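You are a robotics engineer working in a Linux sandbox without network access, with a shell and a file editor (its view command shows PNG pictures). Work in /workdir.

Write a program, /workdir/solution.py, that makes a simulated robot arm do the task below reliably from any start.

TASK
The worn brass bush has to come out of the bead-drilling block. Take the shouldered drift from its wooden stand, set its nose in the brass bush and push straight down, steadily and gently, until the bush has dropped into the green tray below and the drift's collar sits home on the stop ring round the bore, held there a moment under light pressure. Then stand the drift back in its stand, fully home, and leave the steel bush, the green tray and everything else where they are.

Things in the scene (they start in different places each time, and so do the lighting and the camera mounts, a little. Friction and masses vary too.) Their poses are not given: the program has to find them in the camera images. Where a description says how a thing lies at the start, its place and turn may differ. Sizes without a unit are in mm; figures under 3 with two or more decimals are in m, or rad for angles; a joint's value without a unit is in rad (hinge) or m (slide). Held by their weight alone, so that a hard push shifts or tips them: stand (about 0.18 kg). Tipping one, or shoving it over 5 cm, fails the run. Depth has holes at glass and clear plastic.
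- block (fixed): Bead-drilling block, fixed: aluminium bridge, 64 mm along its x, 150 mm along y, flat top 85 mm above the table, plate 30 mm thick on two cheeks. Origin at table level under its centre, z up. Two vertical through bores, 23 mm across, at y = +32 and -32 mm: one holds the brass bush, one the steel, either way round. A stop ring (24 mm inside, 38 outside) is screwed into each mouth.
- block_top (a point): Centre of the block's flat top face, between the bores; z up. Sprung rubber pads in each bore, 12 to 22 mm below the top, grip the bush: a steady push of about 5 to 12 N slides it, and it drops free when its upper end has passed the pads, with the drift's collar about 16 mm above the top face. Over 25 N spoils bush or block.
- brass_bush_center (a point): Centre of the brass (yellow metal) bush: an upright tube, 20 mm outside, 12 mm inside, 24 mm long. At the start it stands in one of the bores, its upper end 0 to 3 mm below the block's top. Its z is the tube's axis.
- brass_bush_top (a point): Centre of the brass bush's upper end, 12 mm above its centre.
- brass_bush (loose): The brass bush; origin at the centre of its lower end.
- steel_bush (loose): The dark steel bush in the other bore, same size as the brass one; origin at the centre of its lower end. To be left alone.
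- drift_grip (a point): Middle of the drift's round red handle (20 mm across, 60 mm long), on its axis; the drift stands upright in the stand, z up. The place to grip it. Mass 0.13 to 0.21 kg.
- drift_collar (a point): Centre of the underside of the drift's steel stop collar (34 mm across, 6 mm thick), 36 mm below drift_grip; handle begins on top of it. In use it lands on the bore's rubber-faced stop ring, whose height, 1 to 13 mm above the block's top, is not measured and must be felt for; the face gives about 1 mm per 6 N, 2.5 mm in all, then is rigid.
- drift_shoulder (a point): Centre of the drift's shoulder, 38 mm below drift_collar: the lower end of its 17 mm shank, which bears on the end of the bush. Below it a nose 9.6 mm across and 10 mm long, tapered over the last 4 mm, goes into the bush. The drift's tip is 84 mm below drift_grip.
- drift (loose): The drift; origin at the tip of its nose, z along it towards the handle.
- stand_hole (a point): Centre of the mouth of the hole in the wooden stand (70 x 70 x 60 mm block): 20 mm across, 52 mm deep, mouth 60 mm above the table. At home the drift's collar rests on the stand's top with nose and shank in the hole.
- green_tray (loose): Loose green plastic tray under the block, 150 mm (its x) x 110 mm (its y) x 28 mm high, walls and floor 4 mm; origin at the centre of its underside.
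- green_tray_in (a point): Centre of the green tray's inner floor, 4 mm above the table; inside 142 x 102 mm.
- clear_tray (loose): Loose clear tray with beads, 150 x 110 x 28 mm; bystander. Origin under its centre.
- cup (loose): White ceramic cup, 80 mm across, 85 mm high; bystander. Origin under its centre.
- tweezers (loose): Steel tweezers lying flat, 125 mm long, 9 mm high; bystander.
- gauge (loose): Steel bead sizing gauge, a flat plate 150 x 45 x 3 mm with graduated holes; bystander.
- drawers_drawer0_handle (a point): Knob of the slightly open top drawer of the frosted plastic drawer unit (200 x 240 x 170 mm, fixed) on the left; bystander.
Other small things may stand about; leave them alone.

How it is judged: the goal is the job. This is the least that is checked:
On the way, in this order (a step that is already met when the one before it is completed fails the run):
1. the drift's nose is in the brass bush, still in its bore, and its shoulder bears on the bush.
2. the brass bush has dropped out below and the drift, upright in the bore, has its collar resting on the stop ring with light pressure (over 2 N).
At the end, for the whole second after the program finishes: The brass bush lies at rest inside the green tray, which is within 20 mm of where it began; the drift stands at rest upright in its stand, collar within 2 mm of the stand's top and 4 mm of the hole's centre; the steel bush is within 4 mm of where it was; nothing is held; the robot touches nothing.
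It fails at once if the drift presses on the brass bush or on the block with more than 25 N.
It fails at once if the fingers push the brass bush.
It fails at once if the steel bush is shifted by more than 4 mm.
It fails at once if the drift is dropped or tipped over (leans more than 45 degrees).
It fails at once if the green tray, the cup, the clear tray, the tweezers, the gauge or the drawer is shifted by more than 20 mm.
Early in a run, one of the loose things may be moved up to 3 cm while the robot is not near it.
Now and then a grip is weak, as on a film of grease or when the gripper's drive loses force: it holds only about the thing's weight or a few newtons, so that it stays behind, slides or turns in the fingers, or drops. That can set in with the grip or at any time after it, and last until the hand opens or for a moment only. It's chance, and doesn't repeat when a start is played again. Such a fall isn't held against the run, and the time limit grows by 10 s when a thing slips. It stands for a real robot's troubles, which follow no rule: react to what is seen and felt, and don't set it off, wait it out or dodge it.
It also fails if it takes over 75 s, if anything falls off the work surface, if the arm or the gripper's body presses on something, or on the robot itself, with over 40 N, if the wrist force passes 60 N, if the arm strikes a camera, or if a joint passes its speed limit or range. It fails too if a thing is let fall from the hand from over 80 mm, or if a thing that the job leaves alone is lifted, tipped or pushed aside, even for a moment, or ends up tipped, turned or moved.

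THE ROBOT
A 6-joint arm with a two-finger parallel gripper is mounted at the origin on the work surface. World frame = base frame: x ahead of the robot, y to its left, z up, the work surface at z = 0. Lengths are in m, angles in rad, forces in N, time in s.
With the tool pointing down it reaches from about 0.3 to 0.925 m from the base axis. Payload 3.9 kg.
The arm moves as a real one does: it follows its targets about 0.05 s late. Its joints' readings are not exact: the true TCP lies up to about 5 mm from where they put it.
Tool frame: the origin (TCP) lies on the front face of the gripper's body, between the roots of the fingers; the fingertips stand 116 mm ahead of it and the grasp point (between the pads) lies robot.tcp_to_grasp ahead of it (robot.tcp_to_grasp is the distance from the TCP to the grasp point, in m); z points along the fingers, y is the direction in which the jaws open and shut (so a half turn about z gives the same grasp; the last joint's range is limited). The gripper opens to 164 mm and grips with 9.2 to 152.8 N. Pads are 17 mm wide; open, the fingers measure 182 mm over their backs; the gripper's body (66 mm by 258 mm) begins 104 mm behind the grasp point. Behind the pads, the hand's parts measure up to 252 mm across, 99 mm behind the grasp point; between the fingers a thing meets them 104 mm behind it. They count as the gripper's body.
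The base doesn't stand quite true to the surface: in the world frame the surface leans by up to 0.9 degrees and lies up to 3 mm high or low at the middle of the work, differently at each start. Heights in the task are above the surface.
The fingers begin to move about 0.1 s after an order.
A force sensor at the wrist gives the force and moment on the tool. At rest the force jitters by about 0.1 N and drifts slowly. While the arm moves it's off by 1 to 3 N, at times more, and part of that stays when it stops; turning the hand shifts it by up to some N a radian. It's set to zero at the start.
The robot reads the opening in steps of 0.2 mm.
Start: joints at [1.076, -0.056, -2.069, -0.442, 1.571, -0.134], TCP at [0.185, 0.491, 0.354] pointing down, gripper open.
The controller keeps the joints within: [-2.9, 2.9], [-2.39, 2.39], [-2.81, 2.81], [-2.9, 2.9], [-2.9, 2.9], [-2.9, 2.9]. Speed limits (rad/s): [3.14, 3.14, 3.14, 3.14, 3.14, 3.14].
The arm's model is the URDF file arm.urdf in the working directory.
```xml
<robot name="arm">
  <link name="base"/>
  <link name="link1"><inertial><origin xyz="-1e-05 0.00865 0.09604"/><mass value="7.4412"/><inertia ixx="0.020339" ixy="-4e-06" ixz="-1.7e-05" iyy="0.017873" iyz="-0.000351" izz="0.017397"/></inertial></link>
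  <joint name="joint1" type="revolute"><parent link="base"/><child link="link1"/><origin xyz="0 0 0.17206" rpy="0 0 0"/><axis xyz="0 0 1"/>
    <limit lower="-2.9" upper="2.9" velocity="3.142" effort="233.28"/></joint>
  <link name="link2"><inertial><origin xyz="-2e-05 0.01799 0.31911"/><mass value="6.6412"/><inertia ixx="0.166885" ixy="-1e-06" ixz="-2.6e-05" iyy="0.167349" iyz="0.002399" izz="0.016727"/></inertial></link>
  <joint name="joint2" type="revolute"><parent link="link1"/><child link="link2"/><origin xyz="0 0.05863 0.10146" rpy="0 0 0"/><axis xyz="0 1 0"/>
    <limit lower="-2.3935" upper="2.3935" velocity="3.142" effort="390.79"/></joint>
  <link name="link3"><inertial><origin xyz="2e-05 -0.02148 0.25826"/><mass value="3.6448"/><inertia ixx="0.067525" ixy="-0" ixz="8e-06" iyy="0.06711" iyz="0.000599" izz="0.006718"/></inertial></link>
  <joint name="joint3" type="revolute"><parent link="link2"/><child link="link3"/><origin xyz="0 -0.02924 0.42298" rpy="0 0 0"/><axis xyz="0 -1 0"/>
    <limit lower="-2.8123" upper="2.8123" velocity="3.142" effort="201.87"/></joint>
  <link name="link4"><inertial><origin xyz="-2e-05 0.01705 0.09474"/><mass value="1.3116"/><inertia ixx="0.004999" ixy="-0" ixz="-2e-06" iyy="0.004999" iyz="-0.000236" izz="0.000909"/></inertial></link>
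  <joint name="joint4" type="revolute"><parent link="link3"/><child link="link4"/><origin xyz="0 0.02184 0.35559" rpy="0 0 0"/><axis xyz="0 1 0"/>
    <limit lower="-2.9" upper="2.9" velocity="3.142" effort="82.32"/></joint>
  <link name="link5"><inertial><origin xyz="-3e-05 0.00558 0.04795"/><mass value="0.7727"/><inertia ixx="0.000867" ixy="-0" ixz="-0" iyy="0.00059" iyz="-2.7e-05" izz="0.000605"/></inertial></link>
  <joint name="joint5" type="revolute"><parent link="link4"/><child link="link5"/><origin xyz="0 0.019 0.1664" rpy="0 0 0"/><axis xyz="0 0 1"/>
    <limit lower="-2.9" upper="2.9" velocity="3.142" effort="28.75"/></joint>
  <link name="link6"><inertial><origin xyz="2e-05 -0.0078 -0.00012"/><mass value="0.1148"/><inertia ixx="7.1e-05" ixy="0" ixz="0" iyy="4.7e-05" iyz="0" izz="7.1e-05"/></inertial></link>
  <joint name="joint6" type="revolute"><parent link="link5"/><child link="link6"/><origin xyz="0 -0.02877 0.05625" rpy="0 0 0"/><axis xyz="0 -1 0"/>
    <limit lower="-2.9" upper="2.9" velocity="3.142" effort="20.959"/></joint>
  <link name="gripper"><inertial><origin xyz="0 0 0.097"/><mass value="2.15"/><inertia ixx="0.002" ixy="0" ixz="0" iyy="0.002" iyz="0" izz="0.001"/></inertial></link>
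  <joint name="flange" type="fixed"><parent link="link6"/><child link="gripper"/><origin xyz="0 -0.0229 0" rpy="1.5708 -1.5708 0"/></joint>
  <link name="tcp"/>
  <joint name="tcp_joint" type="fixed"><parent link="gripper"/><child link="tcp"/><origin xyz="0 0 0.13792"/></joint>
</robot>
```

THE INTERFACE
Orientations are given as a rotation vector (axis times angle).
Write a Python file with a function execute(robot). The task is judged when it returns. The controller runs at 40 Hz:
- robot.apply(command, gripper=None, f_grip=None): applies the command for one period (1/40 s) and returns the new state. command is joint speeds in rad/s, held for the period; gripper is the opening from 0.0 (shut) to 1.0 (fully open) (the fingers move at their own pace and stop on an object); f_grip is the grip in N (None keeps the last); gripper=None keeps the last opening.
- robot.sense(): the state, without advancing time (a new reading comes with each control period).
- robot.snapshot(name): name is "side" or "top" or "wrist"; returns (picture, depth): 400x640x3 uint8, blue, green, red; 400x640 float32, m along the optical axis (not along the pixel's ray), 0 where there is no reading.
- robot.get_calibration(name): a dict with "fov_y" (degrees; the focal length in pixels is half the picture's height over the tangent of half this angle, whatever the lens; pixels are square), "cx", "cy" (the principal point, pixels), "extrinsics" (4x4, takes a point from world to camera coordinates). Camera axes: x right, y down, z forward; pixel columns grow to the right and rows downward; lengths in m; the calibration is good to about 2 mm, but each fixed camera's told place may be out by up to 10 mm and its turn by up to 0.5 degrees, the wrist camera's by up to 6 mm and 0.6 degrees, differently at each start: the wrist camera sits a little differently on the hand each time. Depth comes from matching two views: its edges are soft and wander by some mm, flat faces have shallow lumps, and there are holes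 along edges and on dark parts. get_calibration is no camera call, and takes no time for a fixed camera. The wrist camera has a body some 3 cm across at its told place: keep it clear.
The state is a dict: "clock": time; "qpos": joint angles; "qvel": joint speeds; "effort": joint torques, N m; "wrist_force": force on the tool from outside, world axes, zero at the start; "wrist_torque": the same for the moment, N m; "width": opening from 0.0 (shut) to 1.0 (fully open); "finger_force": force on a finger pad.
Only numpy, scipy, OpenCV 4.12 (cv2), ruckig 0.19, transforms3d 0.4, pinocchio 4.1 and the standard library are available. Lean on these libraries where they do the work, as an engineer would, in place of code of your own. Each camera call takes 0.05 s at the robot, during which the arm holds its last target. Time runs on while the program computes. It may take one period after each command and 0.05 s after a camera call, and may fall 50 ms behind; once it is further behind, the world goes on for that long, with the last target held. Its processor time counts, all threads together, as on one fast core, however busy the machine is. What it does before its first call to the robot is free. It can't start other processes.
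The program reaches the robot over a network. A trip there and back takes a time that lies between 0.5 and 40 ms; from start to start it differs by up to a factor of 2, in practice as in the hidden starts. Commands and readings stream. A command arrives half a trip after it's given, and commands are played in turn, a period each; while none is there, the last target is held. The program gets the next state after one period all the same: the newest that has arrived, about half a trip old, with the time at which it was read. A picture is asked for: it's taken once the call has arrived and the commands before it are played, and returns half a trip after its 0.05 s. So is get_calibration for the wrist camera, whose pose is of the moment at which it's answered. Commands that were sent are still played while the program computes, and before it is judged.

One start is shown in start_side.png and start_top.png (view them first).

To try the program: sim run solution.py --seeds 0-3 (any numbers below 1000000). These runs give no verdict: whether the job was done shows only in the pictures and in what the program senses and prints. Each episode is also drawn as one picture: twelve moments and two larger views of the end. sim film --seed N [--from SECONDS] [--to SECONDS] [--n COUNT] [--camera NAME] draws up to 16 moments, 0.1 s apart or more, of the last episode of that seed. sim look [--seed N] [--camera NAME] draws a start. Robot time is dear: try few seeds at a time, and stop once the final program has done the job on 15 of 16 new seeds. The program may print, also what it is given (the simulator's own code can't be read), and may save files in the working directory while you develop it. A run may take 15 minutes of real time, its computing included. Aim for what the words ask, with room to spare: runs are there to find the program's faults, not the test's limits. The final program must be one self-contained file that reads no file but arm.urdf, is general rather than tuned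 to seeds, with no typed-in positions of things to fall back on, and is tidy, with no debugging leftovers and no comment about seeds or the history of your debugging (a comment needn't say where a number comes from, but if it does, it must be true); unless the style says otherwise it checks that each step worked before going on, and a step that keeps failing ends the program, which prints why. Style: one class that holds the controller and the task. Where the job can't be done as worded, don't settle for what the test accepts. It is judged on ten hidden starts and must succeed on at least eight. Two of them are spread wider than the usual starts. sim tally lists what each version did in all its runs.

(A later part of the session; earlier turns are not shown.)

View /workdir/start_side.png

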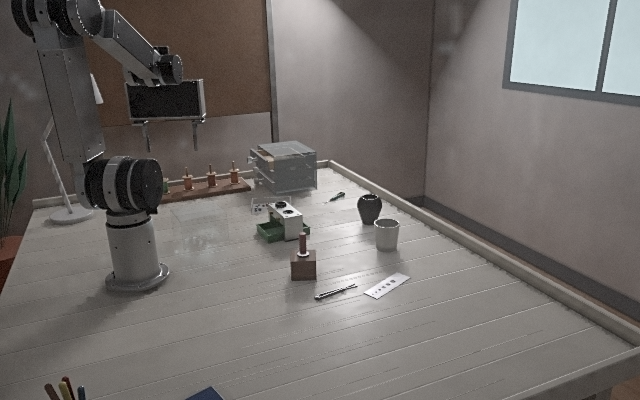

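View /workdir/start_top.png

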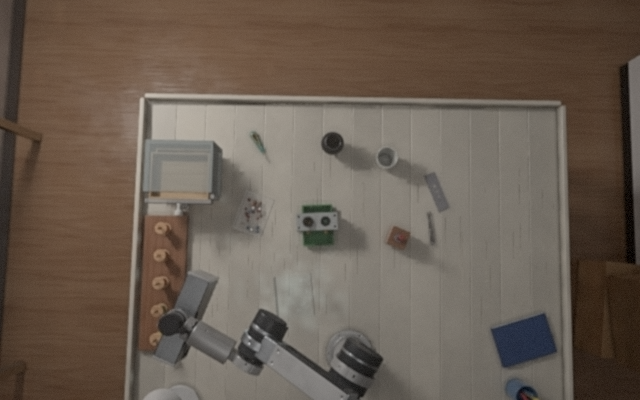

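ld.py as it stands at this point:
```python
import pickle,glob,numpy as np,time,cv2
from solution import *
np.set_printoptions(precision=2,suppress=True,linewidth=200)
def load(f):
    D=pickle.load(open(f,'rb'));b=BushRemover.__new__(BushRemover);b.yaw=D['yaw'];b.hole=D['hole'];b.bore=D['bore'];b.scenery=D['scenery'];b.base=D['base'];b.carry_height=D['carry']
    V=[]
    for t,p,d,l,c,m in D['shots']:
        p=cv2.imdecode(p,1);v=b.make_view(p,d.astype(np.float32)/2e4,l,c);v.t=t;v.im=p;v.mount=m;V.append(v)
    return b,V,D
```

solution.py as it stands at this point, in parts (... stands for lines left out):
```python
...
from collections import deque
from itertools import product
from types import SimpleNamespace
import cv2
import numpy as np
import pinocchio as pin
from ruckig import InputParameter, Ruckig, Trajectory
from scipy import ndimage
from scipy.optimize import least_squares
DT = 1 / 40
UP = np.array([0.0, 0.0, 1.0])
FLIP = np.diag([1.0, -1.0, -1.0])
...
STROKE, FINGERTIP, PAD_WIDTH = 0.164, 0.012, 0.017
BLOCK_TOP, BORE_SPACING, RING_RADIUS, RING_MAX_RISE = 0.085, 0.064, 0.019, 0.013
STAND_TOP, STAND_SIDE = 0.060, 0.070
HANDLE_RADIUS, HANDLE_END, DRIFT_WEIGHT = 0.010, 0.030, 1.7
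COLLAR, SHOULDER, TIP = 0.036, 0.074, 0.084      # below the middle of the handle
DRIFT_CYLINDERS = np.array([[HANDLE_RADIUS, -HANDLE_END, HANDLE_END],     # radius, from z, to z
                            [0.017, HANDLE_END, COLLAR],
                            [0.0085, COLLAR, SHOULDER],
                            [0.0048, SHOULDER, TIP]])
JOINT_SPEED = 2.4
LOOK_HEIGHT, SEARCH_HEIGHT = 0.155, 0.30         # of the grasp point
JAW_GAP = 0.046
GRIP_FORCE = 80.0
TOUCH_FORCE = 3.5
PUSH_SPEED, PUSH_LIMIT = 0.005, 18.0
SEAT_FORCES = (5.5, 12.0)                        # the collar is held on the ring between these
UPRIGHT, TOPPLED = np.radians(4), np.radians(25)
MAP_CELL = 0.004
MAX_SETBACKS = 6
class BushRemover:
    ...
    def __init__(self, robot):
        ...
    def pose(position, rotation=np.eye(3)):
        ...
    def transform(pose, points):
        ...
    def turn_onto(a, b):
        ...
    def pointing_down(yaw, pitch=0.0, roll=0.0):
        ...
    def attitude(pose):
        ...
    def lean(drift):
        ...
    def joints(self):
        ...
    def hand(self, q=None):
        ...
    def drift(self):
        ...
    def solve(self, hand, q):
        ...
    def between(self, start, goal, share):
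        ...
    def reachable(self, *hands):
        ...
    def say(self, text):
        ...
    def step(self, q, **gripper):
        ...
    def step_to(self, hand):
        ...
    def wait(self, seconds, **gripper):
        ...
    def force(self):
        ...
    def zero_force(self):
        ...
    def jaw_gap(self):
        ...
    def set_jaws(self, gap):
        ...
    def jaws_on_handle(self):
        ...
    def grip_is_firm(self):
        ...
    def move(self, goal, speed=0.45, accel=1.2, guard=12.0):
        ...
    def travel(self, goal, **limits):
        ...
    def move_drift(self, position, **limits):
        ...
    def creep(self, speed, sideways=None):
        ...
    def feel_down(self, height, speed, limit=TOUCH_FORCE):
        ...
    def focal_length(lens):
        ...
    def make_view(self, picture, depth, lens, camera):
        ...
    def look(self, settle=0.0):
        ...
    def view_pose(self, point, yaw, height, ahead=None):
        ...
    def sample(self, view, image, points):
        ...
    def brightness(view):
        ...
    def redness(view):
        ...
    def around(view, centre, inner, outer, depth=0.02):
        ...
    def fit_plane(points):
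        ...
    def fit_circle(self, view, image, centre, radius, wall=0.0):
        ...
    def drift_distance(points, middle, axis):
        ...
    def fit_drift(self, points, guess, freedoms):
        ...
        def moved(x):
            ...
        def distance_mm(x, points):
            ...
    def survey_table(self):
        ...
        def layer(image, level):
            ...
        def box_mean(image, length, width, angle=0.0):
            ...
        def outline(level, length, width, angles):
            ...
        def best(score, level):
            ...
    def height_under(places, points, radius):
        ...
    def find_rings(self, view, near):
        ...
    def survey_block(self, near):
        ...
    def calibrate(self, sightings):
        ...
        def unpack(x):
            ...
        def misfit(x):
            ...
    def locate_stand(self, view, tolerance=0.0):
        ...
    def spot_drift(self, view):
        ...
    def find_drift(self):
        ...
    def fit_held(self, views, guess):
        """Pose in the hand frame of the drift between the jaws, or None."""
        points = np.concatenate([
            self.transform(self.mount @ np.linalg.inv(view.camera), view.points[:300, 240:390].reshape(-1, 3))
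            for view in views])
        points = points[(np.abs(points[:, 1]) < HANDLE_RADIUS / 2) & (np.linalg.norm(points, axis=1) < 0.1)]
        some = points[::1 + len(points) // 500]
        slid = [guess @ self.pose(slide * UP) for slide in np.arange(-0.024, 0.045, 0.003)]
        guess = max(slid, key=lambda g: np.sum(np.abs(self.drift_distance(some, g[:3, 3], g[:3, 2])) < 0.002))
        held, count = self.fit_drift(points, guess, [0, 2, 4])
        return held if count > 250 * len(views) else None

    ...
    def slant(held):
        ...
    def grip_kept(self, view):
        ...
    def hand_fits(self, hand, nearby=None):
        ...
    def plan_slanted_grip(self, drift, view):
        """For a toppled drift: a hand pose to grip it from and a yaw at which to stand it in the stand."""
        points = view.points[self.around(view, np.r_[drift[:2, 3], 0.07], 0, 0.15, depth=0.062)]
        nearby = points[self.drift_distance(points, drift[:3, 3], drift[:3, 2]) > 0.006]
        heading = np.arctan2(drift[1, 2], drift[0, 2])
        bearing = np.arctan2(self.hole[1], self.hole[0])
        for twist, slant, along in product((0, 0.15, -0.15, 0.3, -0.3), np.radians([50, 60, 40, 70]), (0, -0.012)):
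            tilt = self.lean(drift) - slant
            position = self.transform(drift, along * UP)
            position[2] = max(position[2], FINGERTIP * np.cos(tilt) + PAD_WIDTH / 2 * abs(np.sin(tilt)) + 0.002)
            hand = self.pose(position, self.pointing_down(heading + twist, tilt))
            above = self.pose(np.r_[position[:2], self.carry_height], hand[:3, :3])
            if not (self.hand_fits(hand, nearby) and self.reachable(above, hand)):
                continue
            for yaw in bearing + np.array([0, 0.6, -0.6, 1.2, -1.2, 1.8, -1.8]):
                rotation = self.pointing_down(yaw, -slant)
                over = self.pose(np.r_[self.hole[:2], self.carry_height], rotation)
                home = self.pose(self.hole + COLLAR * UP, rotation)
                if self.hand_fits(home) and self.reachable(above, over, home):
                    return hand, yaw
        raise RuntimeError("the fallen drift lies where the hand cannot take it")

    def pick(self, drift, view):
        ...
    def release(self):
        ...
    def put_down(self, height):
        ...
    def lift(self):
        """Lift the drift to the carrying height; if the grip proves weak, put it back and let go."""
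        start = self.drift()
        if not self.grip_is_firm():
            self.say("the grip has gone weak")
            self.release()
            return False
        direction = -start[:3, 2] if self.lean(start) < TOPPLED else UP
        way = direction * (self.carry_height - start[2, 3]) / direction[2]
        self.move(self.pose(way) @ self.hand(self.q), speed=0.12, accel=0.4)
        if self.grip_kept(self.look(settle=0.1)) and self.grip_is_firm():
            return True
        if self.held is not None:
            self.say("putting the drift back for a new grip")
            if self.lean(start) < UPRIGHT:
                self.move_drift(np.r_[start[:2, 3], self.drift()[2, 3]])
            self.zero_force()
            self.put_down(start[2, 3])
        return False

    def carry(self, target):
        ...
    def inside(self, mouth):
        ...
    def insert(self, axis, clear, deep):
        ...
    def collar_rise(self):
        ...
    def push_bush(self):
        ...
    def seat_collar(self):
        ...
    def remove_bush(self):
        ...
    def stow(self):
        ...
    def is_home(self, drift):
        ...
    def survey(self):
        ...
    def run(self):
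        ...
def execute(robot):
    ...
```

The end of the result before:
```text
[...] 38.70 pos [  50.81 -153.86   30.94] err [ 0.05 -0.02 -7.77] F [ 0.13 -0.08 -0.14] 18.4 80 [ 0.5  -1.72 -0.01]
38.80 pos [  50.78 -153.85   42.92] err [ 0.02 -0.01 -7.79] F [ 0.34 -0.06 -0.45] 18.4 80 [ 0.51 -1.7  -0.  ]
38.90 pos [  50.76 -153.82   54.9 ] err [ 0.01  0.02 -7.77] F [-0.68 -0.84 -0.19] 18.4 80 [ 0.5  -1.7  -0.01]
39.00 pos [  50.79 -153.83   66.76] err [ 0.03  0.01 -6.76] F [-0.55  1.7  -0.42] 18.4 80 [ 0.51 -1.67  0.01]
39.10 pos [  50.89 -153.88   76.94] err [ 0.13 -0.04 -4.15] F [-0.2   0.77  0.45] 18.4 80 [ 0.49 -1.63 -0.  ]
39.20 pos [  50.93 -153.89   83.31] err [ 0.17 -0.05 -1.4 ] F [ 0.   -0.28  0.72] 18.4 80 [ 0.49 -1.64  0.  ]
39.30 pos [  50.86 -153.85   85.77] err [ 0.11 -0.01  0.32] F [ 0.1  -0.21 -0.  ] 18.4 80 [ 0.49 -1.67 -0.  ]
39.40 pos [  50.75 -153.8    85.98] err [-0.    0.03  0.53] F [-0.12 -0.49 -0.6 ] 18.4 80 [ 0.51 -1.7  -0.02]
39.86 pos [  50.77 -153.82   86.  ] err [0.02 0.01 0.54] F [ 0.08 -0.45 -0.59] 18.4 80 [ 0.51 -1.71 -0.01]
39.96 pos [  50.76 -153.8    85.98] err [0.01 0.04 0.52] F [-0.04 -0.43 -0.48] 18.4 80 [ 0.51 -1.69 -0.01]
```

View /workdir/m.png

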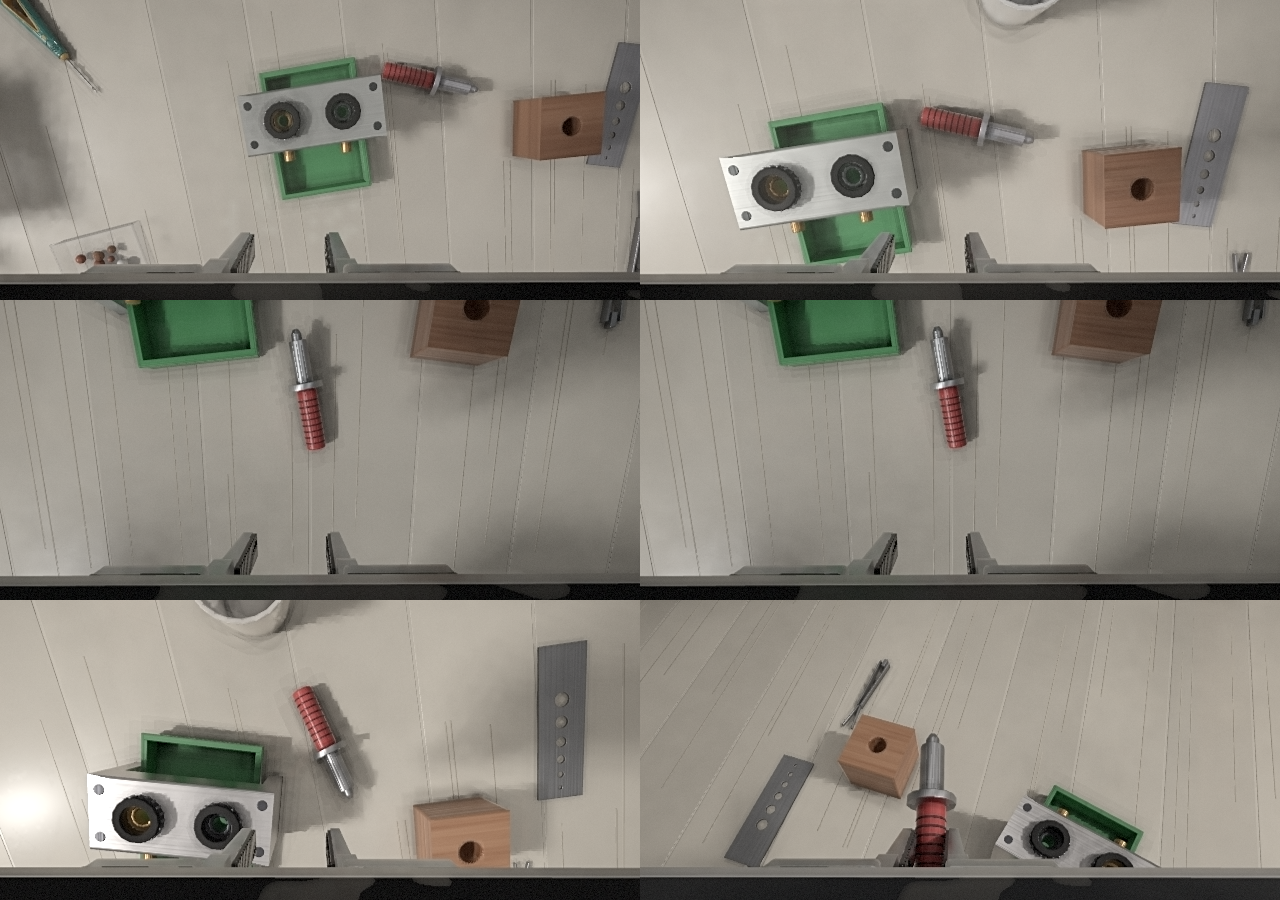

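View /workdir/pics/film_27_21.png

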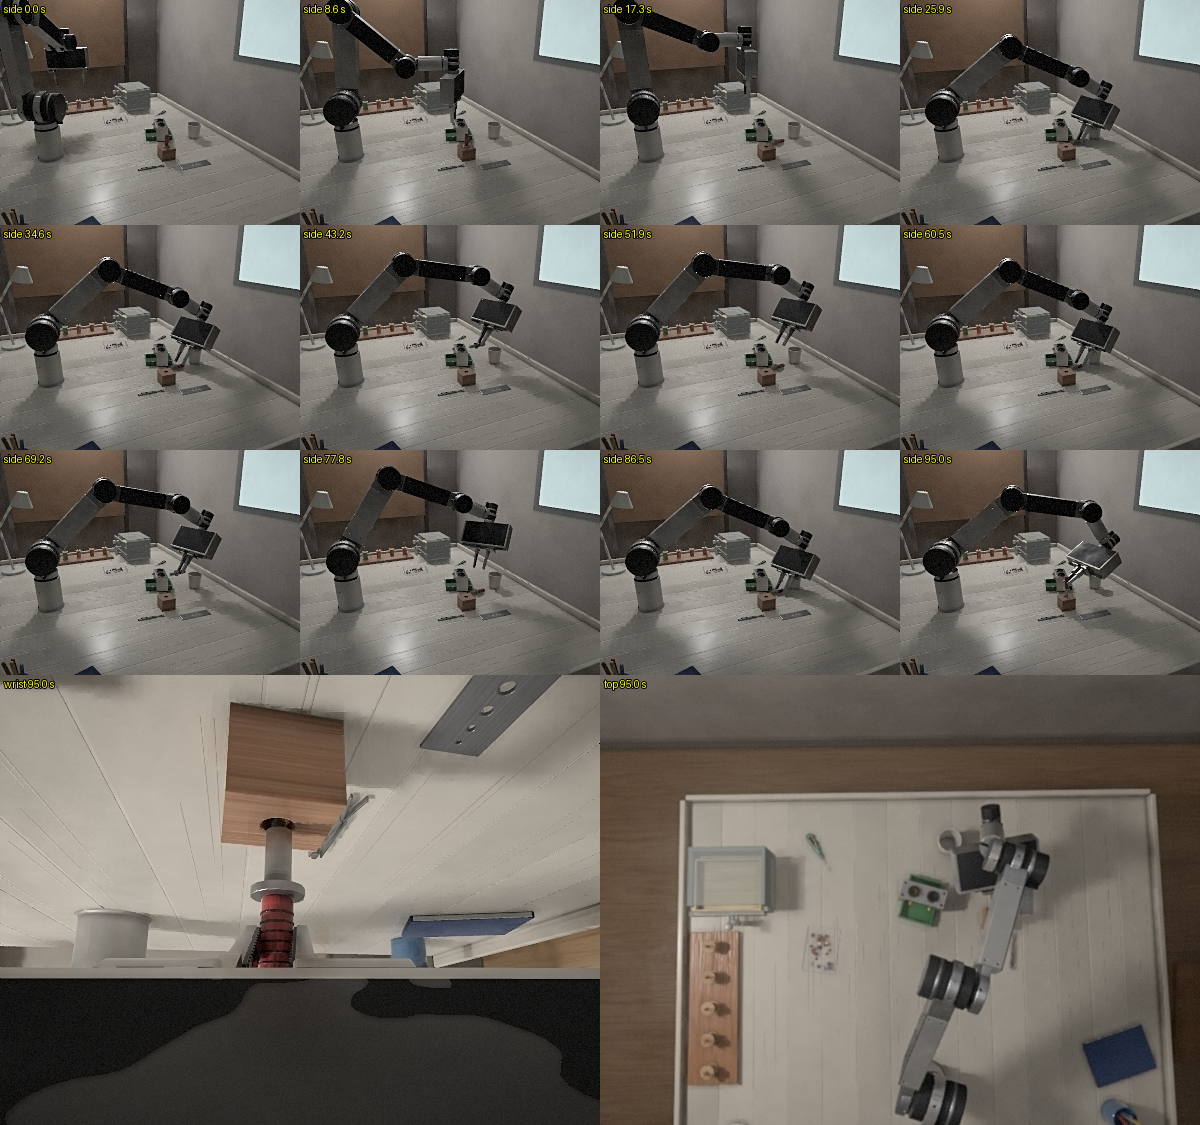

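```bash
cd /workdir; cat > o6.py <<'E'
from ld import *
b,V,D=load('d/run_179922448973.pkl');pan=[]
for v in [v for v in V if 37<v.t<40][::3]+[v for v in V if v.t>92][:1]:
    b.mount=v.mount;P=b.transform(b.mount@np.linalg.inv(v.camera),v.points[:300,240:390].reshape(-1,3));P=P[(abs(P[:,1])<.005)&(np.linalg.norm(P,axis=1)<.1)]
    g=b.pose([-.0025,0,.0038],pin.exp3(np.array([0,np.radians(60.5),0])))
    print(v.t,len(P),[int(np.sum(abs(b.drift_distance(P,(g@b.pose(s*UP))[:3,3],g[:3,2]))<.002)) for s in np.arange(-.024,.02,.003)])
    im=np.full((400,500,3),255,np.uint8)
    for p in P: cv2.circle(im,(int(p[0]*4000+120),int(p[2]*4000+120)),1,(0,0,0),-1)
    x,z=np.mgrid[-.03:.1:.0003,-.03:.07:.0003];Q=np.c_[x.ravel(),0*x.ravel(),z.ravel()]
    for p in Q[abs(b.drift_distance(Q,g[:3,3],g[:3,2]))<.00015]: im[int(p[2]*4000+120)%400,int(p[0]*4000+120)%500]=(0,0,255)
    pan.append(im)
cv2.imwrite('m.png',np.hstack(pan))
for f in ('d/run_179922438064.pkl','d/run_179922438163.pkl'):
    b,V,D=load(f);v=V[-1];b.mount=v.mount;b.model=pin.buildModelFromUrdf('arm.urdf');b.data=b.model.createData();b.tcp=b.model.getFrameId('tcp');b.tcp_to_hand=b.pose([0,0,.1042])
    b.q=b.solve(v.camera@np.linalg.inv(v.mount),np.array([0,.2,-1.9,-.5,1.57,0]));d=b.spot_drift(v);print(b.q,d[:3,3])
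    pts=v.points[b.around(v,np.r_[d[:2,3],.07],0,.15,.062)];nb=pts[b.drift_distance(pts,d[:3,3],d[:3,2])>.006];hd=np.arctan2(d[1,2],d[0,2]);be=np.arctan2(b.hole[1],b.hole[0])
    for sl in np.radians([40,50,60,70,80,90]):
        h=b.pose(d[:3,3]+[0,0,.003],b.pointing_down(hd,b.lean(d)-sl));ab=b.pose(np.r_[h[:2,3],b.carry_height],h[:3,:3])
        print(round(sl*57.3),b.hand_fits(h),b.hand_fits(h,nb),b.reachable(ab,h),[(int(b.hand_fits(b.pose(b.hole+COLLAR*UP,b.pointing_down(be+y,-sl)))),int(b.reachable(b.pose(b.hole+.14*UP,b.pointing_down(be+y,-sl)),b.pose(b.hole+COLLAR*UP,b.pointing_down(be+y,-sl))))) for y in (0,.6,-.6,1.2,-1.2,1.8,-1.8,2.4,-2.4)])
E
python3 o6.py
```

View /workdir/m.png

```text
37.0667 2128 [1194, 1257, 1337, 1407, 1483, 1567, 1778, 1903, 2028, 1944, 1843, 1766, 1735, 1722, 1701]
37.275 2124 [1207, 1278, 1356, 1433, 1502, 1594, 1790, 1903, 2018, 1936, 1827, 1748, 1729, 1721, 1704]
39.6417 1965 [1231, 1209, 1186, 1138, 1085, 1022, 998, 894, 870, 837, 811, 826, 861, 861, 865]
92.8167 2082 [1194, 1271, 1353, 1411, 1503, 1587, 1785, 1882, 1998, 1906, 1811, 1739, 1727, 1711, 1700]
[-0.19  0.2  -2.03 -0.67  1.56 -0.06] [ 0.67 -0.07  0.01]
40 False False True [(1, 1), (1, 1), (1, 1), (1, 1), (1, 1), (1, 1), (1, 1), (1, 1), (1, 1)]
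50 False False True [(1, 1), (1, 1), (1, 1), (1, 1), (1, 1), (1, 1), (1, 1), (1, 1), (1, 1)]
60 False False True [(1, 0), (1, 0), (1, 0), (1, 1), (1, 1), (1, 1), (1, 1), (1, 1), (1, 1)]
70 False False True [(1, 0), (1, 0), (1, 0), (1, 1), (1, 1), (0, 1), (1, 1), (1, 1), (1, 1)]
80 True False True [(1, 0), (0, 0), (1, 0), (0, 1), (1, 1), (0, 0), (1, 1), (0, 0), (1, 0)]
90 True True True [(0, 0), (0, 0), (0, 0), (0, 0), (0, 0), (0, 0), (0, 1), (0, 0), (0, 0)]
[-0.23 -0.92 -2.66 -0.16  1.57 -0.24] [ 0.33 -0.    0.01]
40 True False False [(1, 1), (1, 1), (1, 1), (1, 1), (1, 1), (1, 1), (1, 1), (1, 0), (1, 0)]
50 True True False [(1, 1), (1, 1), (1, 1), (1, 1), (1, 1), (1, 1), (1, 1), (1, 0), (1, 0)]
60 True True False [(1, 1), (1, 1), (1, 1), (1, 1), (1, 1), (1, 1), (1, 1), (1, 0), (1, 0)]
70 True True False [(1, 1), (1, 1), (1, 1), (1, 1), (1, 1), (0, 1), (1, 1), (1, 0), (1, 0)]
80 True True False [(1, 1), (1, 1), (1, 1), (0, 1), (1, 1), (0, 1), (1, 1), (0, 0), (1, 0)]
90 True True False [(0, 1), (0, 1), (0, 1), (0, 1), (0, 1), (0, 0), (0, 1), (0, 0), (0, 0)]
```

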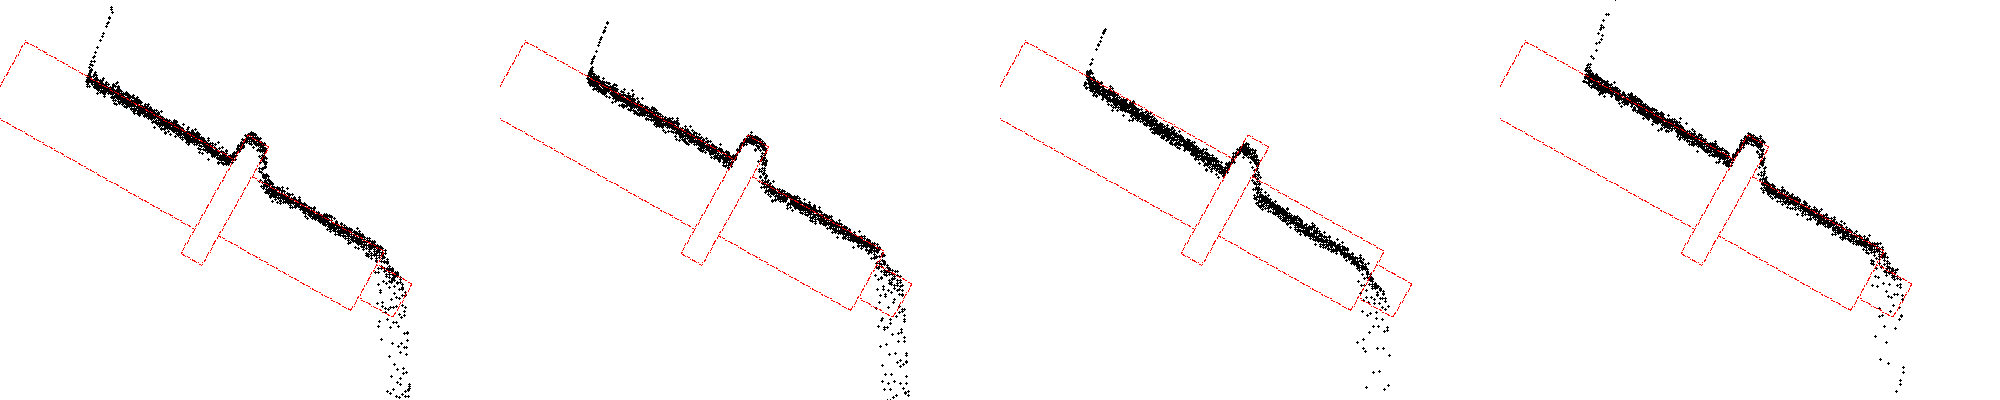

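```bash
cd /workdir; python3 - <<'E'
s=open('solution.py').read()
def rep(a,b):
    global s
    assert s.count(a)==1,a
    s=s.replace(a,b)
rep('''        slid = [guess @ self.pose(slide * UP) for slide in np.arange(-0.024, 0.045, 0.003)]
        guess = max(slid, key=lambda g: np.sum(np.abs(self.drift_distance(some, g[:3, 3], g[:3, 2])) < 0.002))
        held, count = self.fit_drift(points, guess, [0, 2, 4])
''','''        slid = max((guess @ self.pose(slide * UP) for slide in np.arange(-8, 15) * 0.003),
                   key=lambda g: np.sum(np.abs(self.drift_distance(some, g[:3, 3], g[:3, 2])) < 0.002))
        starts = [guess] if np.allclose(slid, guess) else [guess, slid]
        held, count = max((self.fit_drift(points, start, [0, 2, 4]) for start in starts), key=lambda fit: fit[1])
''')
rep("product((0, 0.15, -0.15, 0.3, -0.3), np.radians([50, 60, 40, 70]), (0, -0.012)):","product((0, 0.2, -0.2), np.radians([50, 60, 40, 70, 80]), (0, 0.01, -0.012)):")
rep("np.array([0, 0.6, -0.6, 1.2, -1.2, 1.8, -1.8])","np.array([0, 0.6, -0.6, 1.2, -1.2, 1.8, -1.8, 2.4, -2.4])")
rep('''        if self.grip_kept(self.look(settle=0.1)) and self.grip_is_firm():
            return True
        if self.held is not None:
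            self.say("putting the drift back for a new grip")
            if self.lean(start) < UPRIGHT:
                self.move_drift(np.r_[start[:2, 3], self.drift()[2, 3]])
            self.zero_force()
            self.put_down(start[2, 3])
        return False
''','''        kept = self.grip_kept(self.look(settle=0.1))
        if self.held is None:
            return False
        if self.grip_is_firm() and (kept or self.lean(start) > TOPPLED):
            return True
        self.say("putting the drift back for a new grip")
        back = np.linalg.inv(self.held)
        if self.lean(start) < TOPPLED:
            self.move(self.pose(np.r_[start[:2, 3], self.drift()[2, 3]], start[:3, :3]) @ back)
        self.move(self.pose(min(self.drift()[2, 3] - start[2, 3], 0.045) * UP) @ start @ back,
                  speed=0.08, accel=0.4, guard=4.0)
        self.zero_force()
        self.put_down(start[2, 3])
        return False
''')
open('solution.py','w').write(s)
E
cat > inj2.py <<'E'
import random
class Dev(Dev):
    loose=False; used=()
    def arm(s,tag):
        if tag in MODES and tag not in s.used: s.used+=(tag,); s.loose=True; s.say('  INJECT '+tag)
    stage=None
    def push_bush(s):
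        s.stage='push'; r=super().push_bush(); s.stage=None; return r
    def seat_collar(s):
        s.arm('seat'); return super().seat_collar()
    def lift(s):
        s.stage='lift'; r=super().lift(); s.stage=None; return r
    def insert(s,a,c,d):
        if not s.bush_out: s.arm('overbore')
        else: s.arm('overstand')
        return super().insert(a,c,d)
    def step(s,q,**g):
        if s.stage=='push' and s.collar_rise()<.027: s.arm('push')
        if s.stage=='lift' and s.bush_out and s.held is not None and s.collar_rise()>.03: s.arm('lift')
        if g.get('gripper',0)>.2: s.loose=False
        if s.loose: g=dict(gripper=.0206/.164)
        super().step(q,**g)
    def spot_drift(s,v):
        d=super().spot_drift(v); s.say('  spot %s'%(None if d is None else (np.round(d[:3,3]*1e3,1),np.round(d[:3,2],2)),)); return d
E
. ./mk.sh; rm d/run_*; mk inj2.py "MODES=('push','lift')"; sim run dev.py --seeds 23 | grep -v drawn;  mk inj2.py "MODES=('overbore','seat','overstand')"; sim run dev.py --seeds 24| grep -v drawn; mk inj.py "LATE=True;FRAC=0.3"; sim run dev.py --seeds 25-27| grep -v drawn
```

```text
seed 23: ran (59.28 s, 0.69 s of it while the program computed)
  peaks (forces smoothed over 0.04 s; joint_speed as a share of its limit): {'wrist_N': 9.44, 'joint_speed': 0.75}
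  printed:
    [  7.3 s]   dq [-0.46  0.18] scale 1.0005 rise 6.5 yellow [0.16, -0.07]
    [  7.3 s] brass bush at [0.465 0.078], stand near [ 0.465 -0.164]
    [  9.3 s]   spot (array([ 464.5, -169.5,   95.9]), array([ 0.,  0., -1.]))
    [  9.3 s]   stand [-0.3 -6.   0.1]
    [ 12.0 s]   fit4 [0.1 0.4 0.7] exp [-0.2  0.1 -0. ]
    [ 18.6 s]   insert True Fmax 0.6 Tside/L [ 0.01 -0.03]
    [ 21.4 s]   INJECT push
    [ 21.5 s]   WEAK True 9.9
    [ 22.5 s]   fit5 [ 1.7 -4.2  0. ] exp [ 0.1  0.4 -0. ]
    [ 22.5 s] the drift slid 4.9 mm and turned 0.0 degrees in the fingers
    [ 22.5 s]   push False Fmax 11.5 side 2.5
    [ 23.9 s]   WEAK False 2.0
    [ 25.3 s]   put None Fmax 6.8 side 1.4
    [ 26.4 s]   spot (array([465.7,  77.7, 147.4]), array([ 0.,  0., -1.]))
    [ 27.2 s]   spot (array([465.6,  77.5, 147.5]), array([ 0.,  0., -1.]))
    [ 27.2 s]   stand [ 0.3  0.  -0.2]
    [ 29.9 s]   fit4 [-0.1  0.2  0.2] exp [-0.1  0.1 -0. ]
    [ 32.3 s]   push True Fmax 11.0 side 2.1
    [ 35.7 s] bush out; collar held on the stop ring, 5.3 mm above the block, with 6.3 N
    [ 35.7 s]   seat True Fmax 6.4 side 2.6
    [ 36.2 s]   INJECT lift
    [ 36.4 s]   WEAK True 11.2
    [ 37.3 s]   fit5 [1.  8.7 1.3] exp [-0.1  0.2 -0. ]
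    [ 37.3 s] the drift slid 8.5 mm and turned 1.3 degrees in the fingers
    [ 37.3 s] putting the drift back for a new grip
    [ 41.8 s]   WEAK False 0.4
    [ 43.1 s]   put None Fmax 1.4 side 1.7
    [ 44.2 s]   spot (array([465.1,  77.1, 127.1]), array([ 0.,  0., -1.]))
    [ 44.2 s]   stand [-0.9 -0.5 -0. ]
    [ 44.2 s]   home err [  0.7 247.1  31.2] lean 0.0
    [ 46.9 s]   fit4 [-0.2  0.2  0.3] exp [-0.1  0.1 -0. ]
    [ 49.8 s]   stand [ 0.5 -0.3  0.1]
    [ 53.0 s]   insert True Fmax 0.7 Tside/L [0.03 0.04]
    [ 56.8 s]   put None Fmax 6.8 side 1.6
    [ 57.9 s]   spot (array([ 464.9, -170.3,   96. ]), array([ 0.,  0., -1.]))
    [ 57.9 s]   stand [0.5 0.5 0.2]
    [ 57.9 s]   home err [-0.1 -0.7 -0. ] lean 0.0
    [ 57.9 s] done: the drift is home in its stand
    d/run_179922472101.pkl
1 run
seed 24: ran (59.96 s, 1.32 s of it while the program computed)
  peaks (forces smoothed over 0.04 s; joint_speed as a share of its limit): {'wrist_N': 10.05, 'joint_speed': 0.75}
  printed:
    [  7.5 s]   dq [-0.57  0.2 ] scale 1.0040 rise 10.4 yellow [0.17, -0.07]
    [  7.5 s] brass bush at [ 0.487 -0.036], stand near [ 0.475 -0.276]
    [  9.4 s]   spot (array([ 472.3, -281.2,   96. ]), array([ 0.,  0., -1.]))
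    [  9.4 s]   stand [-2.2 -5.1  0. ]
    [ 12.1 s]   fit4 [-0.3  0.4  0.8] exp [ 0. -0.  0.]
    [ 15.2 s]   INJECT overbore
    [ 15.3 s]   WEAK True 33.7
    [ 18.6 s]   insert True Fmax 0.6 Tside/L [-0.02  0.01]
    [ 20.4 s]   fit5 [-1.   3.3  0.5] exp [-0.3  0.4  0. ]
    [ 20.4 s] the drift slid 3.0 mm and turned 0.5 degrees in the fingers
    [ 20.4 s]   push False Fmax 0.8 side 1.1
    [ 22.5 s]   WEAK False 2.5
    [ 23.8 s]   put None Fmax 5.9 side 1.7
    [ 24.9 s]   spot (array([486.6, -35.5, 149.8]), array([ 0.,  0., -1.]))
    [ 25.8 s]   spot (array([486.5, -35.6, 150.1]), array([ 0.,  0., -1.]))
    [ 25.8 s]   stand [ 2.2 -0.9  0. ]
    [ 28.5 s]   fit4 [0.  0.7 0.5] exp [0. 0. 0.]
    [ 31.3 s]   push True Fmax 8.8 side 1.4
    [ 31.3 s]   INJECT seat
    [ 31.5 s]   WEAK True 35.5
    [ 34.2 s] the stop ring was not felt
    [ 34.2 s]   seat False Fmax 2.0 side 0.8
    [ 34.6 s]   fit5 [-0.6 -3.   0.5] exp [0.  0.7 0. ]
    [ 34.6 s] the drift slid 3.7 mm and turned 0.5 degrees in the fingers
    [ 35.1 s]   WEAK False 0.0
    [ 36.4 s]   put None Fmax 2.7 side 1.8
    [ 37.5 s]   spot (array([486. , -35.4, 131.2]), array([ 0.,  0., -1.]))
    [ 37.5 s]   stand [0. 0. 0.]
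    [ 40.3 s]   fit4 [0.2 0.2 0.5] exp [-0.  0.  0.]
    [ 41.7 s] bush out; collar held on the stop ring, 9.2 mm above the block, with 6.4 N
    [ 41.7 s]   seat True Fmax 6.5 side 2.9
    [ 44.5 s]   stand [-2.5  0.2 -0.4]
    [ 45.3 s]   INJECT overstand
    [ 45.4 s]   WEAK True 35.5
    [ 47.8 s]   insert True Fmax 0.5 Tside/L [-0.01  0.01]
    [ 50.5 s]   WEAK False 0.0
    [ 51.9 s]   put None Fmax 2.6 side 1.6
    [ 53.0 s]   spot None
    [ 54.4 s]   spot None
    [ 56.1 s]   spot (array([ 336.4, -273.4,   12.5]), array([ 0.7 , -0.71,  0.12]))
    [ 57.9 s]   spot (array([ 336. , -271.9,   13.2]), array([ 0.69, -0.71,  0.12]))
    [ 58.5 s]   spot (array([ 336.4, -271.8,   13.3]), array([ 0.69, -0.72,  0.11]))
    [ 58.5 s]   stand [0. 0. 0.]
    [ 58.5 s]   home err [-138.2   10.3  -82.8] lean 96.4
    [ 58.5 s] the drift has toppled; taking it at a slant
    [ 58.5 s] stopped: the fallen drift lies where the hand cannot take it
    d/run_179922484117.pkl
1 run
seed 25: ran (55.53 s, 1.17 s of it while the program computed)
  peaks (forces smoothed over 0.04 s; joint_speed as a share of its limit): {'wrist_N': 10.21, 'joint_speed': 0.76}
  printed:
    [  7.9 s]   dq [-0.5   0.15] scale 0.9997 rise 7.8 yellow [0.17, -0.06]
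    [  7.9 s] brass bush at [ 0.519 -0.074], stand near [ 0.585 -0.282]
    [  9.8 s]   spot (array([ 585.4, -285.2,   95.6]), array([ 0.,  0., -1.]))
    [  9.8 s]   stand [ 0.4 -1.8 -0.3]
    [ 12.6 s]   fit4 [-0.6 -0.2  0.6] exp [-0.1 -0.  -0. ]
    [ 19.1 s]   insert True Fmax 0.4 Tside/L [-0.02 -0.01]
    [ 23.9 s]   push True Fmax 11.6 side 2.5
    [ 27.0 s] bush out; collar held on the stop ring, 6.8 mm above the block, with 6.5 N
    [ 27.0 s]   seat True Fmax 6.5 side 2.7
    [ 28.9 s]   INJECT drop
    [ 29.0 s]   WEAK True 3.1
    [ 29.4 s]   WEAK False 0.0
    [ 29.8 s] the drift has left the fingers
    [ 31.6 s]   spot (array([ 660.4, -197.4,   12.7]), array([-0.42,  0.9 ,  0.11]))
    [ 33.0 s]   spot (array([ 662.1, -199.1,   12.6]), array([-0.43,  0.9 ,  0.11]))
    [ 33.6 s]   spot (array([ 661.8, -199. ,   12.5]), array([-0.44,  0.89,  0.11]))
    [ 33.6 s]   stand [  1.1 -10.2  -0.2]
    [ 33.6 s]   home err [ 74.7  95.5 -83. ] lean 96.4
    [ 33.6 s] the drift has toppled; taking it at a slant
    [ 33.6 s]   plan att [2.03 0.81 0.  ] yaw 0.14
    [ 40.7 s]   fit4 [ 5.3 11.5 50.2] exp [ 5.4 11.4 50. ]
    [ 45.4 s]   stand [0. 0. 0.]
    [ 48.7 s]   insert True Fmax 3.3 Tside/L [-0.31  0.19]
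    [ 52.4 s]   put None Fmax 8.7 side 1.6
    [ 54.2 s]   spot (array([ 587.5, -295.1,   95.6]), array([ 0.,  0., -1.]))
    [ 54.2 s]   stand [-0.6  0.2  0.2]
    [ 54.2 s]   home err [ 1.1 -0.8 -0.1] lean 0.0
    [ 54.2 s] done: the drift is home in its stand
    d/run_179922495880.pkl
seed 26: ran (35.7 s, 1.18 s of it while the program computed)
  peaks (forces smoothed over 0.04 s; joint_speed as a share of its limit): {'wrist_N': 9.26, 'joint_speed': 0.74}
  printed:
    [  7.6 s]   dq [-0.54  0.2 ] scale 1.0010 rise 1.6 yellow [0.15, -0.06]
    [  7.6 s] brass bush at [0.478 0.164], stand near [ 0.514 -0.132]
    [  9.6 s]   spot (array([ 517.2, -130.7,   96. ]), array([ 0.,  0., -1.]))
    [  9.6 s]   stand [3.5 1.6 0.3]
    [ 12.3 s]   fit4 [0.2 0.4 0.3] exp [-0. -0.  0.]
    [ 19.0 s]   insert True Fmax 0.4 Tside/L [-0.03 -0.  ]
    [ 23.9 s]   push True Fmax 9.5 side 1.8
    [ 28.4 s] bush out; collar held on the stop ring, 0.2 mm above the block, with 6.4 N
    [ 28.4 s]   seat True Fmax 6.5 side 2.4
    [ 30.3 s]   INJECT drop
    [ 30.4 s]   WEAK True 3.2
    [ 30.9 s]   WEAK False 0.0
    [ 31.2 s] the drift has left the fingers
    [ 33.0 s]   spot (array([ 522.7, -146.5,   72.7]), array([-0.13,  0.98,  0.13]))
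    [ 34.2 s]   spot (array([ 522.8, -146.3,   73. ]), array([-0.15,  0.98,  0.12]))
    [ 34.2 s]   stand [0. 0. 0.]
    [ 34.2 s]   home err [  5.2 -15.8 -23.3] lean 97.1
    [ 34.2 s] the drift has toppled; taking it at a slant
    [ 34.2 s] stopped: the fallen drift lies where the hand cannot take it
    d/run_179922491774.pkl
seed 27: ran (42.9 s, 1.51 s of it while the program computed)
  peaks (forces smoothed over 0.04 s; joint_speed as a share of its limit): {'wrist_N': 9.59, 'joint_speed': 0.73}
  printed:
    [  8.0 s]   dq [-0.47  0.17] scale 1.0035 rise 8.4 yellow [0.21, -0.06]
    [  8.0 s] brass bush at [ 0.592 -0.028], stand near [ 0.536 -0.217]
    [  9.9 s]   spot (array([ 532.9, -221.3,   95.9]), array([ 0.,  0., -1.]))
    [  9.9 s]   stand [-2.7 -5.1 -0.1]
    [ 12.6 s]   fit4 [-0.   0.2  0.5] exp [-0.1  0.  -0. ]
    [ 19.1 s]   insert True Fmax 0.5 Tside/L [-0.05  0.  ]
    [ 24.1 s]   push True Fmax 11.2 side 2.8
    [ 26.9 s] bush out; collar held on the stop ring, 7.4 mm above the block, with 6.4 N
    [ 26.9 s]   seat True Fmax 6.5 side 3.3
    [ 28.7 s]   INJECT drop
    [ 28.9 s]   WEAK True 4.0
    [ 29.3 s]   WEAK False 0.0
    [ 29.6 s] the drift has left the fingers
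    [ 31.5 s]   spot (array([ 530.2, -239.8,   50.4]), array([-0.47,  0.08,  0.88]))
    [ 32.7 s]   spot None
    [ 34.0 s]   spot (array([ 519.5, -220.8,   54.2]), array([ 0.15,  0.13, -0.98]))
    [ 35.4 s]   spot (array([ 521.5, -233.6,   69.1]), array([ 0.45,  0.69, -0.57]))
    [ 36.3 s]   spot None
    [ 38.0 s]   spot (array([ 519.5, -222. ,   54.1]), array([ 0.14,  0.12, -0.98]))
    [ 39.8 s]   spot None
    [ 41.5 s]   spot None
    [ 41.5 s] stopped: cannot find the drift
    d/run_179922492425.pkl
3 run
```

```bash
cd /workdir; sim film --seed 24 --from 45.2 --to 52.5 --n 16 --camera wrist; python3 - <<'E'
from ld import *
r=[]
for f in ('d/run_179922491774.pkl','d/run_179922492425.pkl'):
    b,V,D=load(f);r.append(np.hstack([v.im[:300] for v in [v for v in V if v.t>31.3][:2]]))
cv2.imwrite('m.png',np.vstack(r))
E
ls -t pics | head -1
```

View /workdir/m.png

View /workdir/pics/part_2_24.png

```text
picture: /workdir/pics/part_2_24.png
part_2_24.png
```

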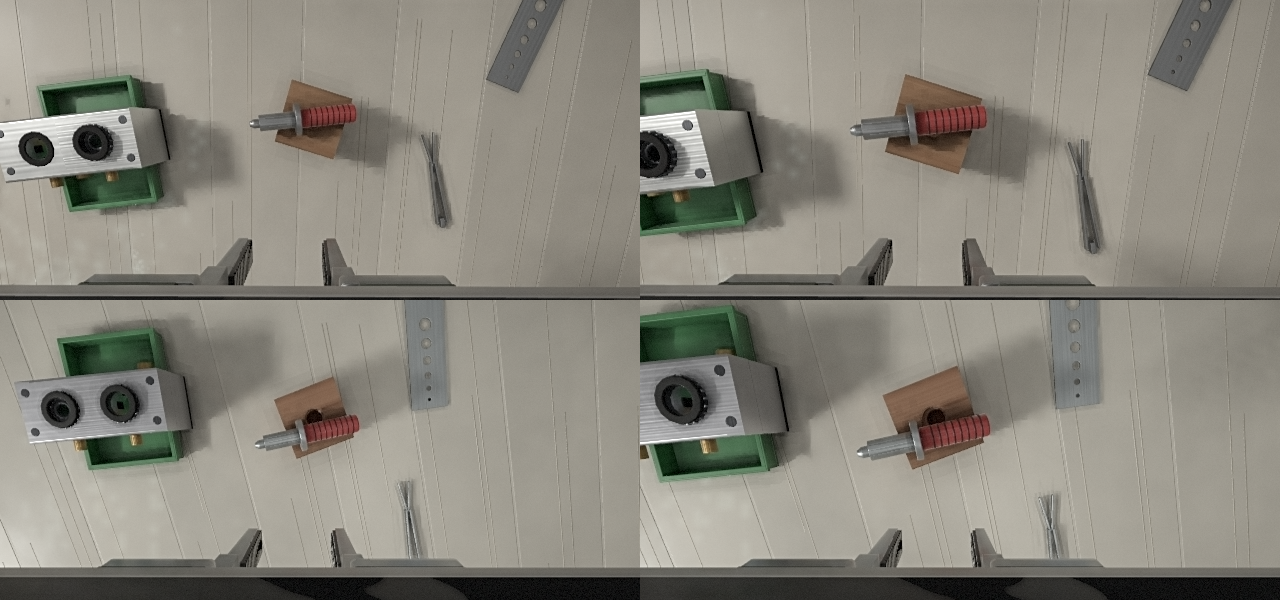

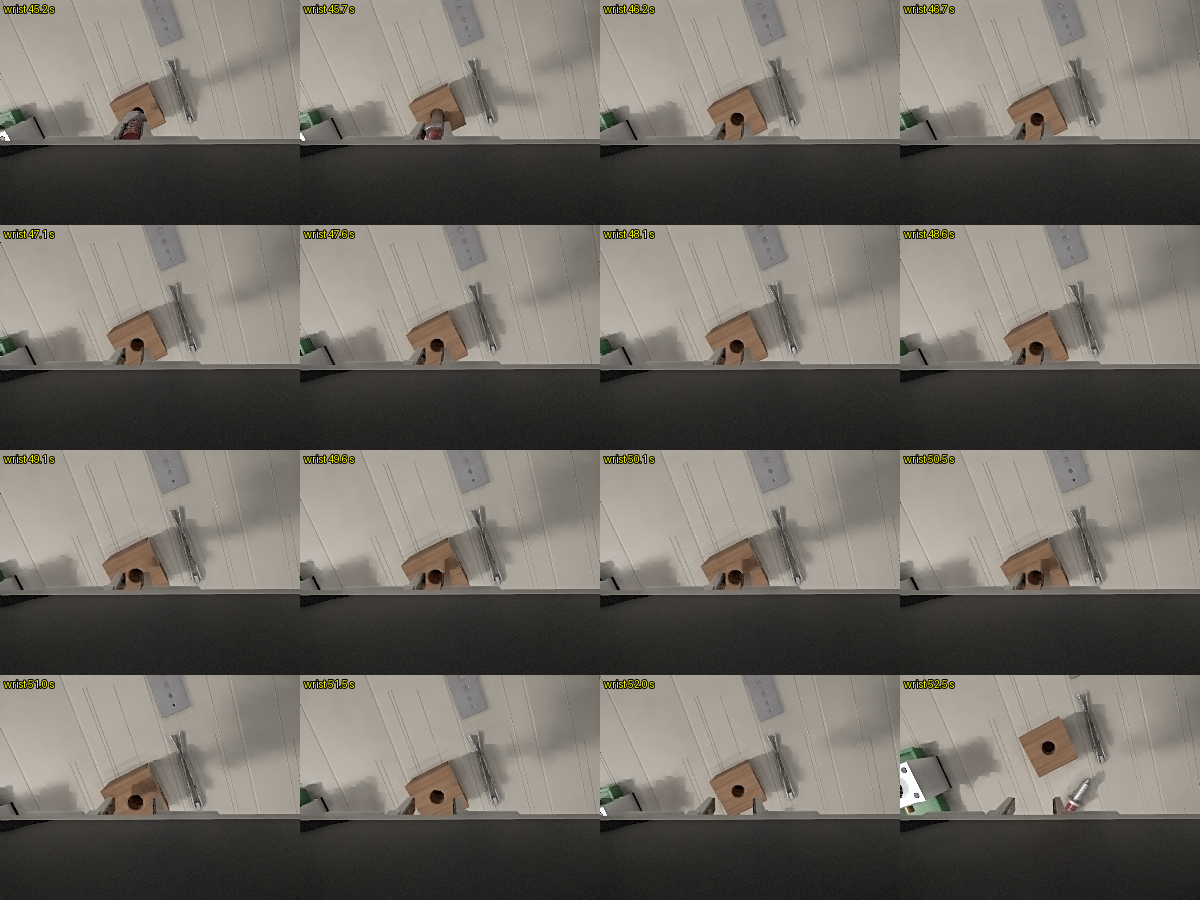

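```bash
cd /workdir; cat > o7.py <<'E'
from ld import *
r=[]
for f in sorted(glob.glob('d/run_*')):
    b,V,D=load(f)
    for v in [v for v in V if v.t>9][:1]+[v for v in V if 31.3<v.t<34][:2]:
        R=b.redness(v);w=b.around(v,b.hole,.02,.033,.003);S=cv2.blur(R,(5,5));print(f[-8:],'%.1f wood'%v.t,np.percentile(R[w],[50,99]) if w.any() else 0,'max %.2f'%S.max(),'handle',np.percentile(R[S>.6*S.max()],[10,50]))
b,V,D=load('d/run_179922492425.pkl');v=[v for v in V if v.t>32.5][0];r.append(np.clip(b.redness(v)*700,0,255).astype(np.uint8))
b,V,D=load('d/run_179922495880.pkl');v=[v for v in V if v.t>45.2][0];top=b.around(v,b.hole,0,.1,.005);r.append(top.astype(np.uint8)*255);print(cv2.minAreaRect(v.points[top][:,:2]*1000),b.hole*1e3)
top=b.around(v,b.hole,0,.06,.002);print(cv2.minAreaRect(v.points[top][:,:2]*1000),np.median(v.points[top][:,2]))
P=(v.points[b.around(v,b.hole,0,.1,.005)]-b.hole)*3000+150;im=np.zeros((300,640),np.uint8);im[P[:,0].astype(int).clip(0,299),P[:,1].astype(int).clip(0,299)]=255
cv2.imwrite('m.png',np.vstack([np.hstack(r),np.hstack([v.im[...,1],im])]))
E
python3 o7.py
```

View /workdir/m.png

```text
2101.pkl 9.3 wood [0.03 0.04] max 0.23 handle [0.18 0.21]
4117.pkl 9.4 wood [0.03 0.04] max 0.24 handle [0.18 0.22]
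1774.pkl 9.6 wood [0.02 0.03] max 0.27 handle [0.21 0.26]
1774.pkl 33.0 wood [0.02 0.06] max 0.27 handle [0.19 0.21]
2425.pkl 9.9 wood [0.04 0.05] max 0.25 handle [0.19 0.23]
2425.pkl 31.5 wood [0.04 0.06] max 0.23 handle [0.16 0.19]
2425.pkl 32.7 wood [0.04 0.07] max 0.26 handle [0.17 0.2 ]
5880.pkl 9.8 wood [0.03 0.04] max 0.25 handle [0.2  0.24]
5880.pkl 31.6 wood [0.03 0.04] max 0.27 handle [0.19 0.21]
5880.pkl 33.0 wood [0.03 0.03] max 0.28 handle [0.19 0.21]
((561.3484497070312, -289.296630859375), (70.0641860961914, 122.31002044677734), 80.8033447265625) [ 586.48 -294.34   59.67]
((586.6976318359375, -293.3056335449219), (68.77079772949219, 70.94463348388672), 81.06774139404297) 0.05949601
```

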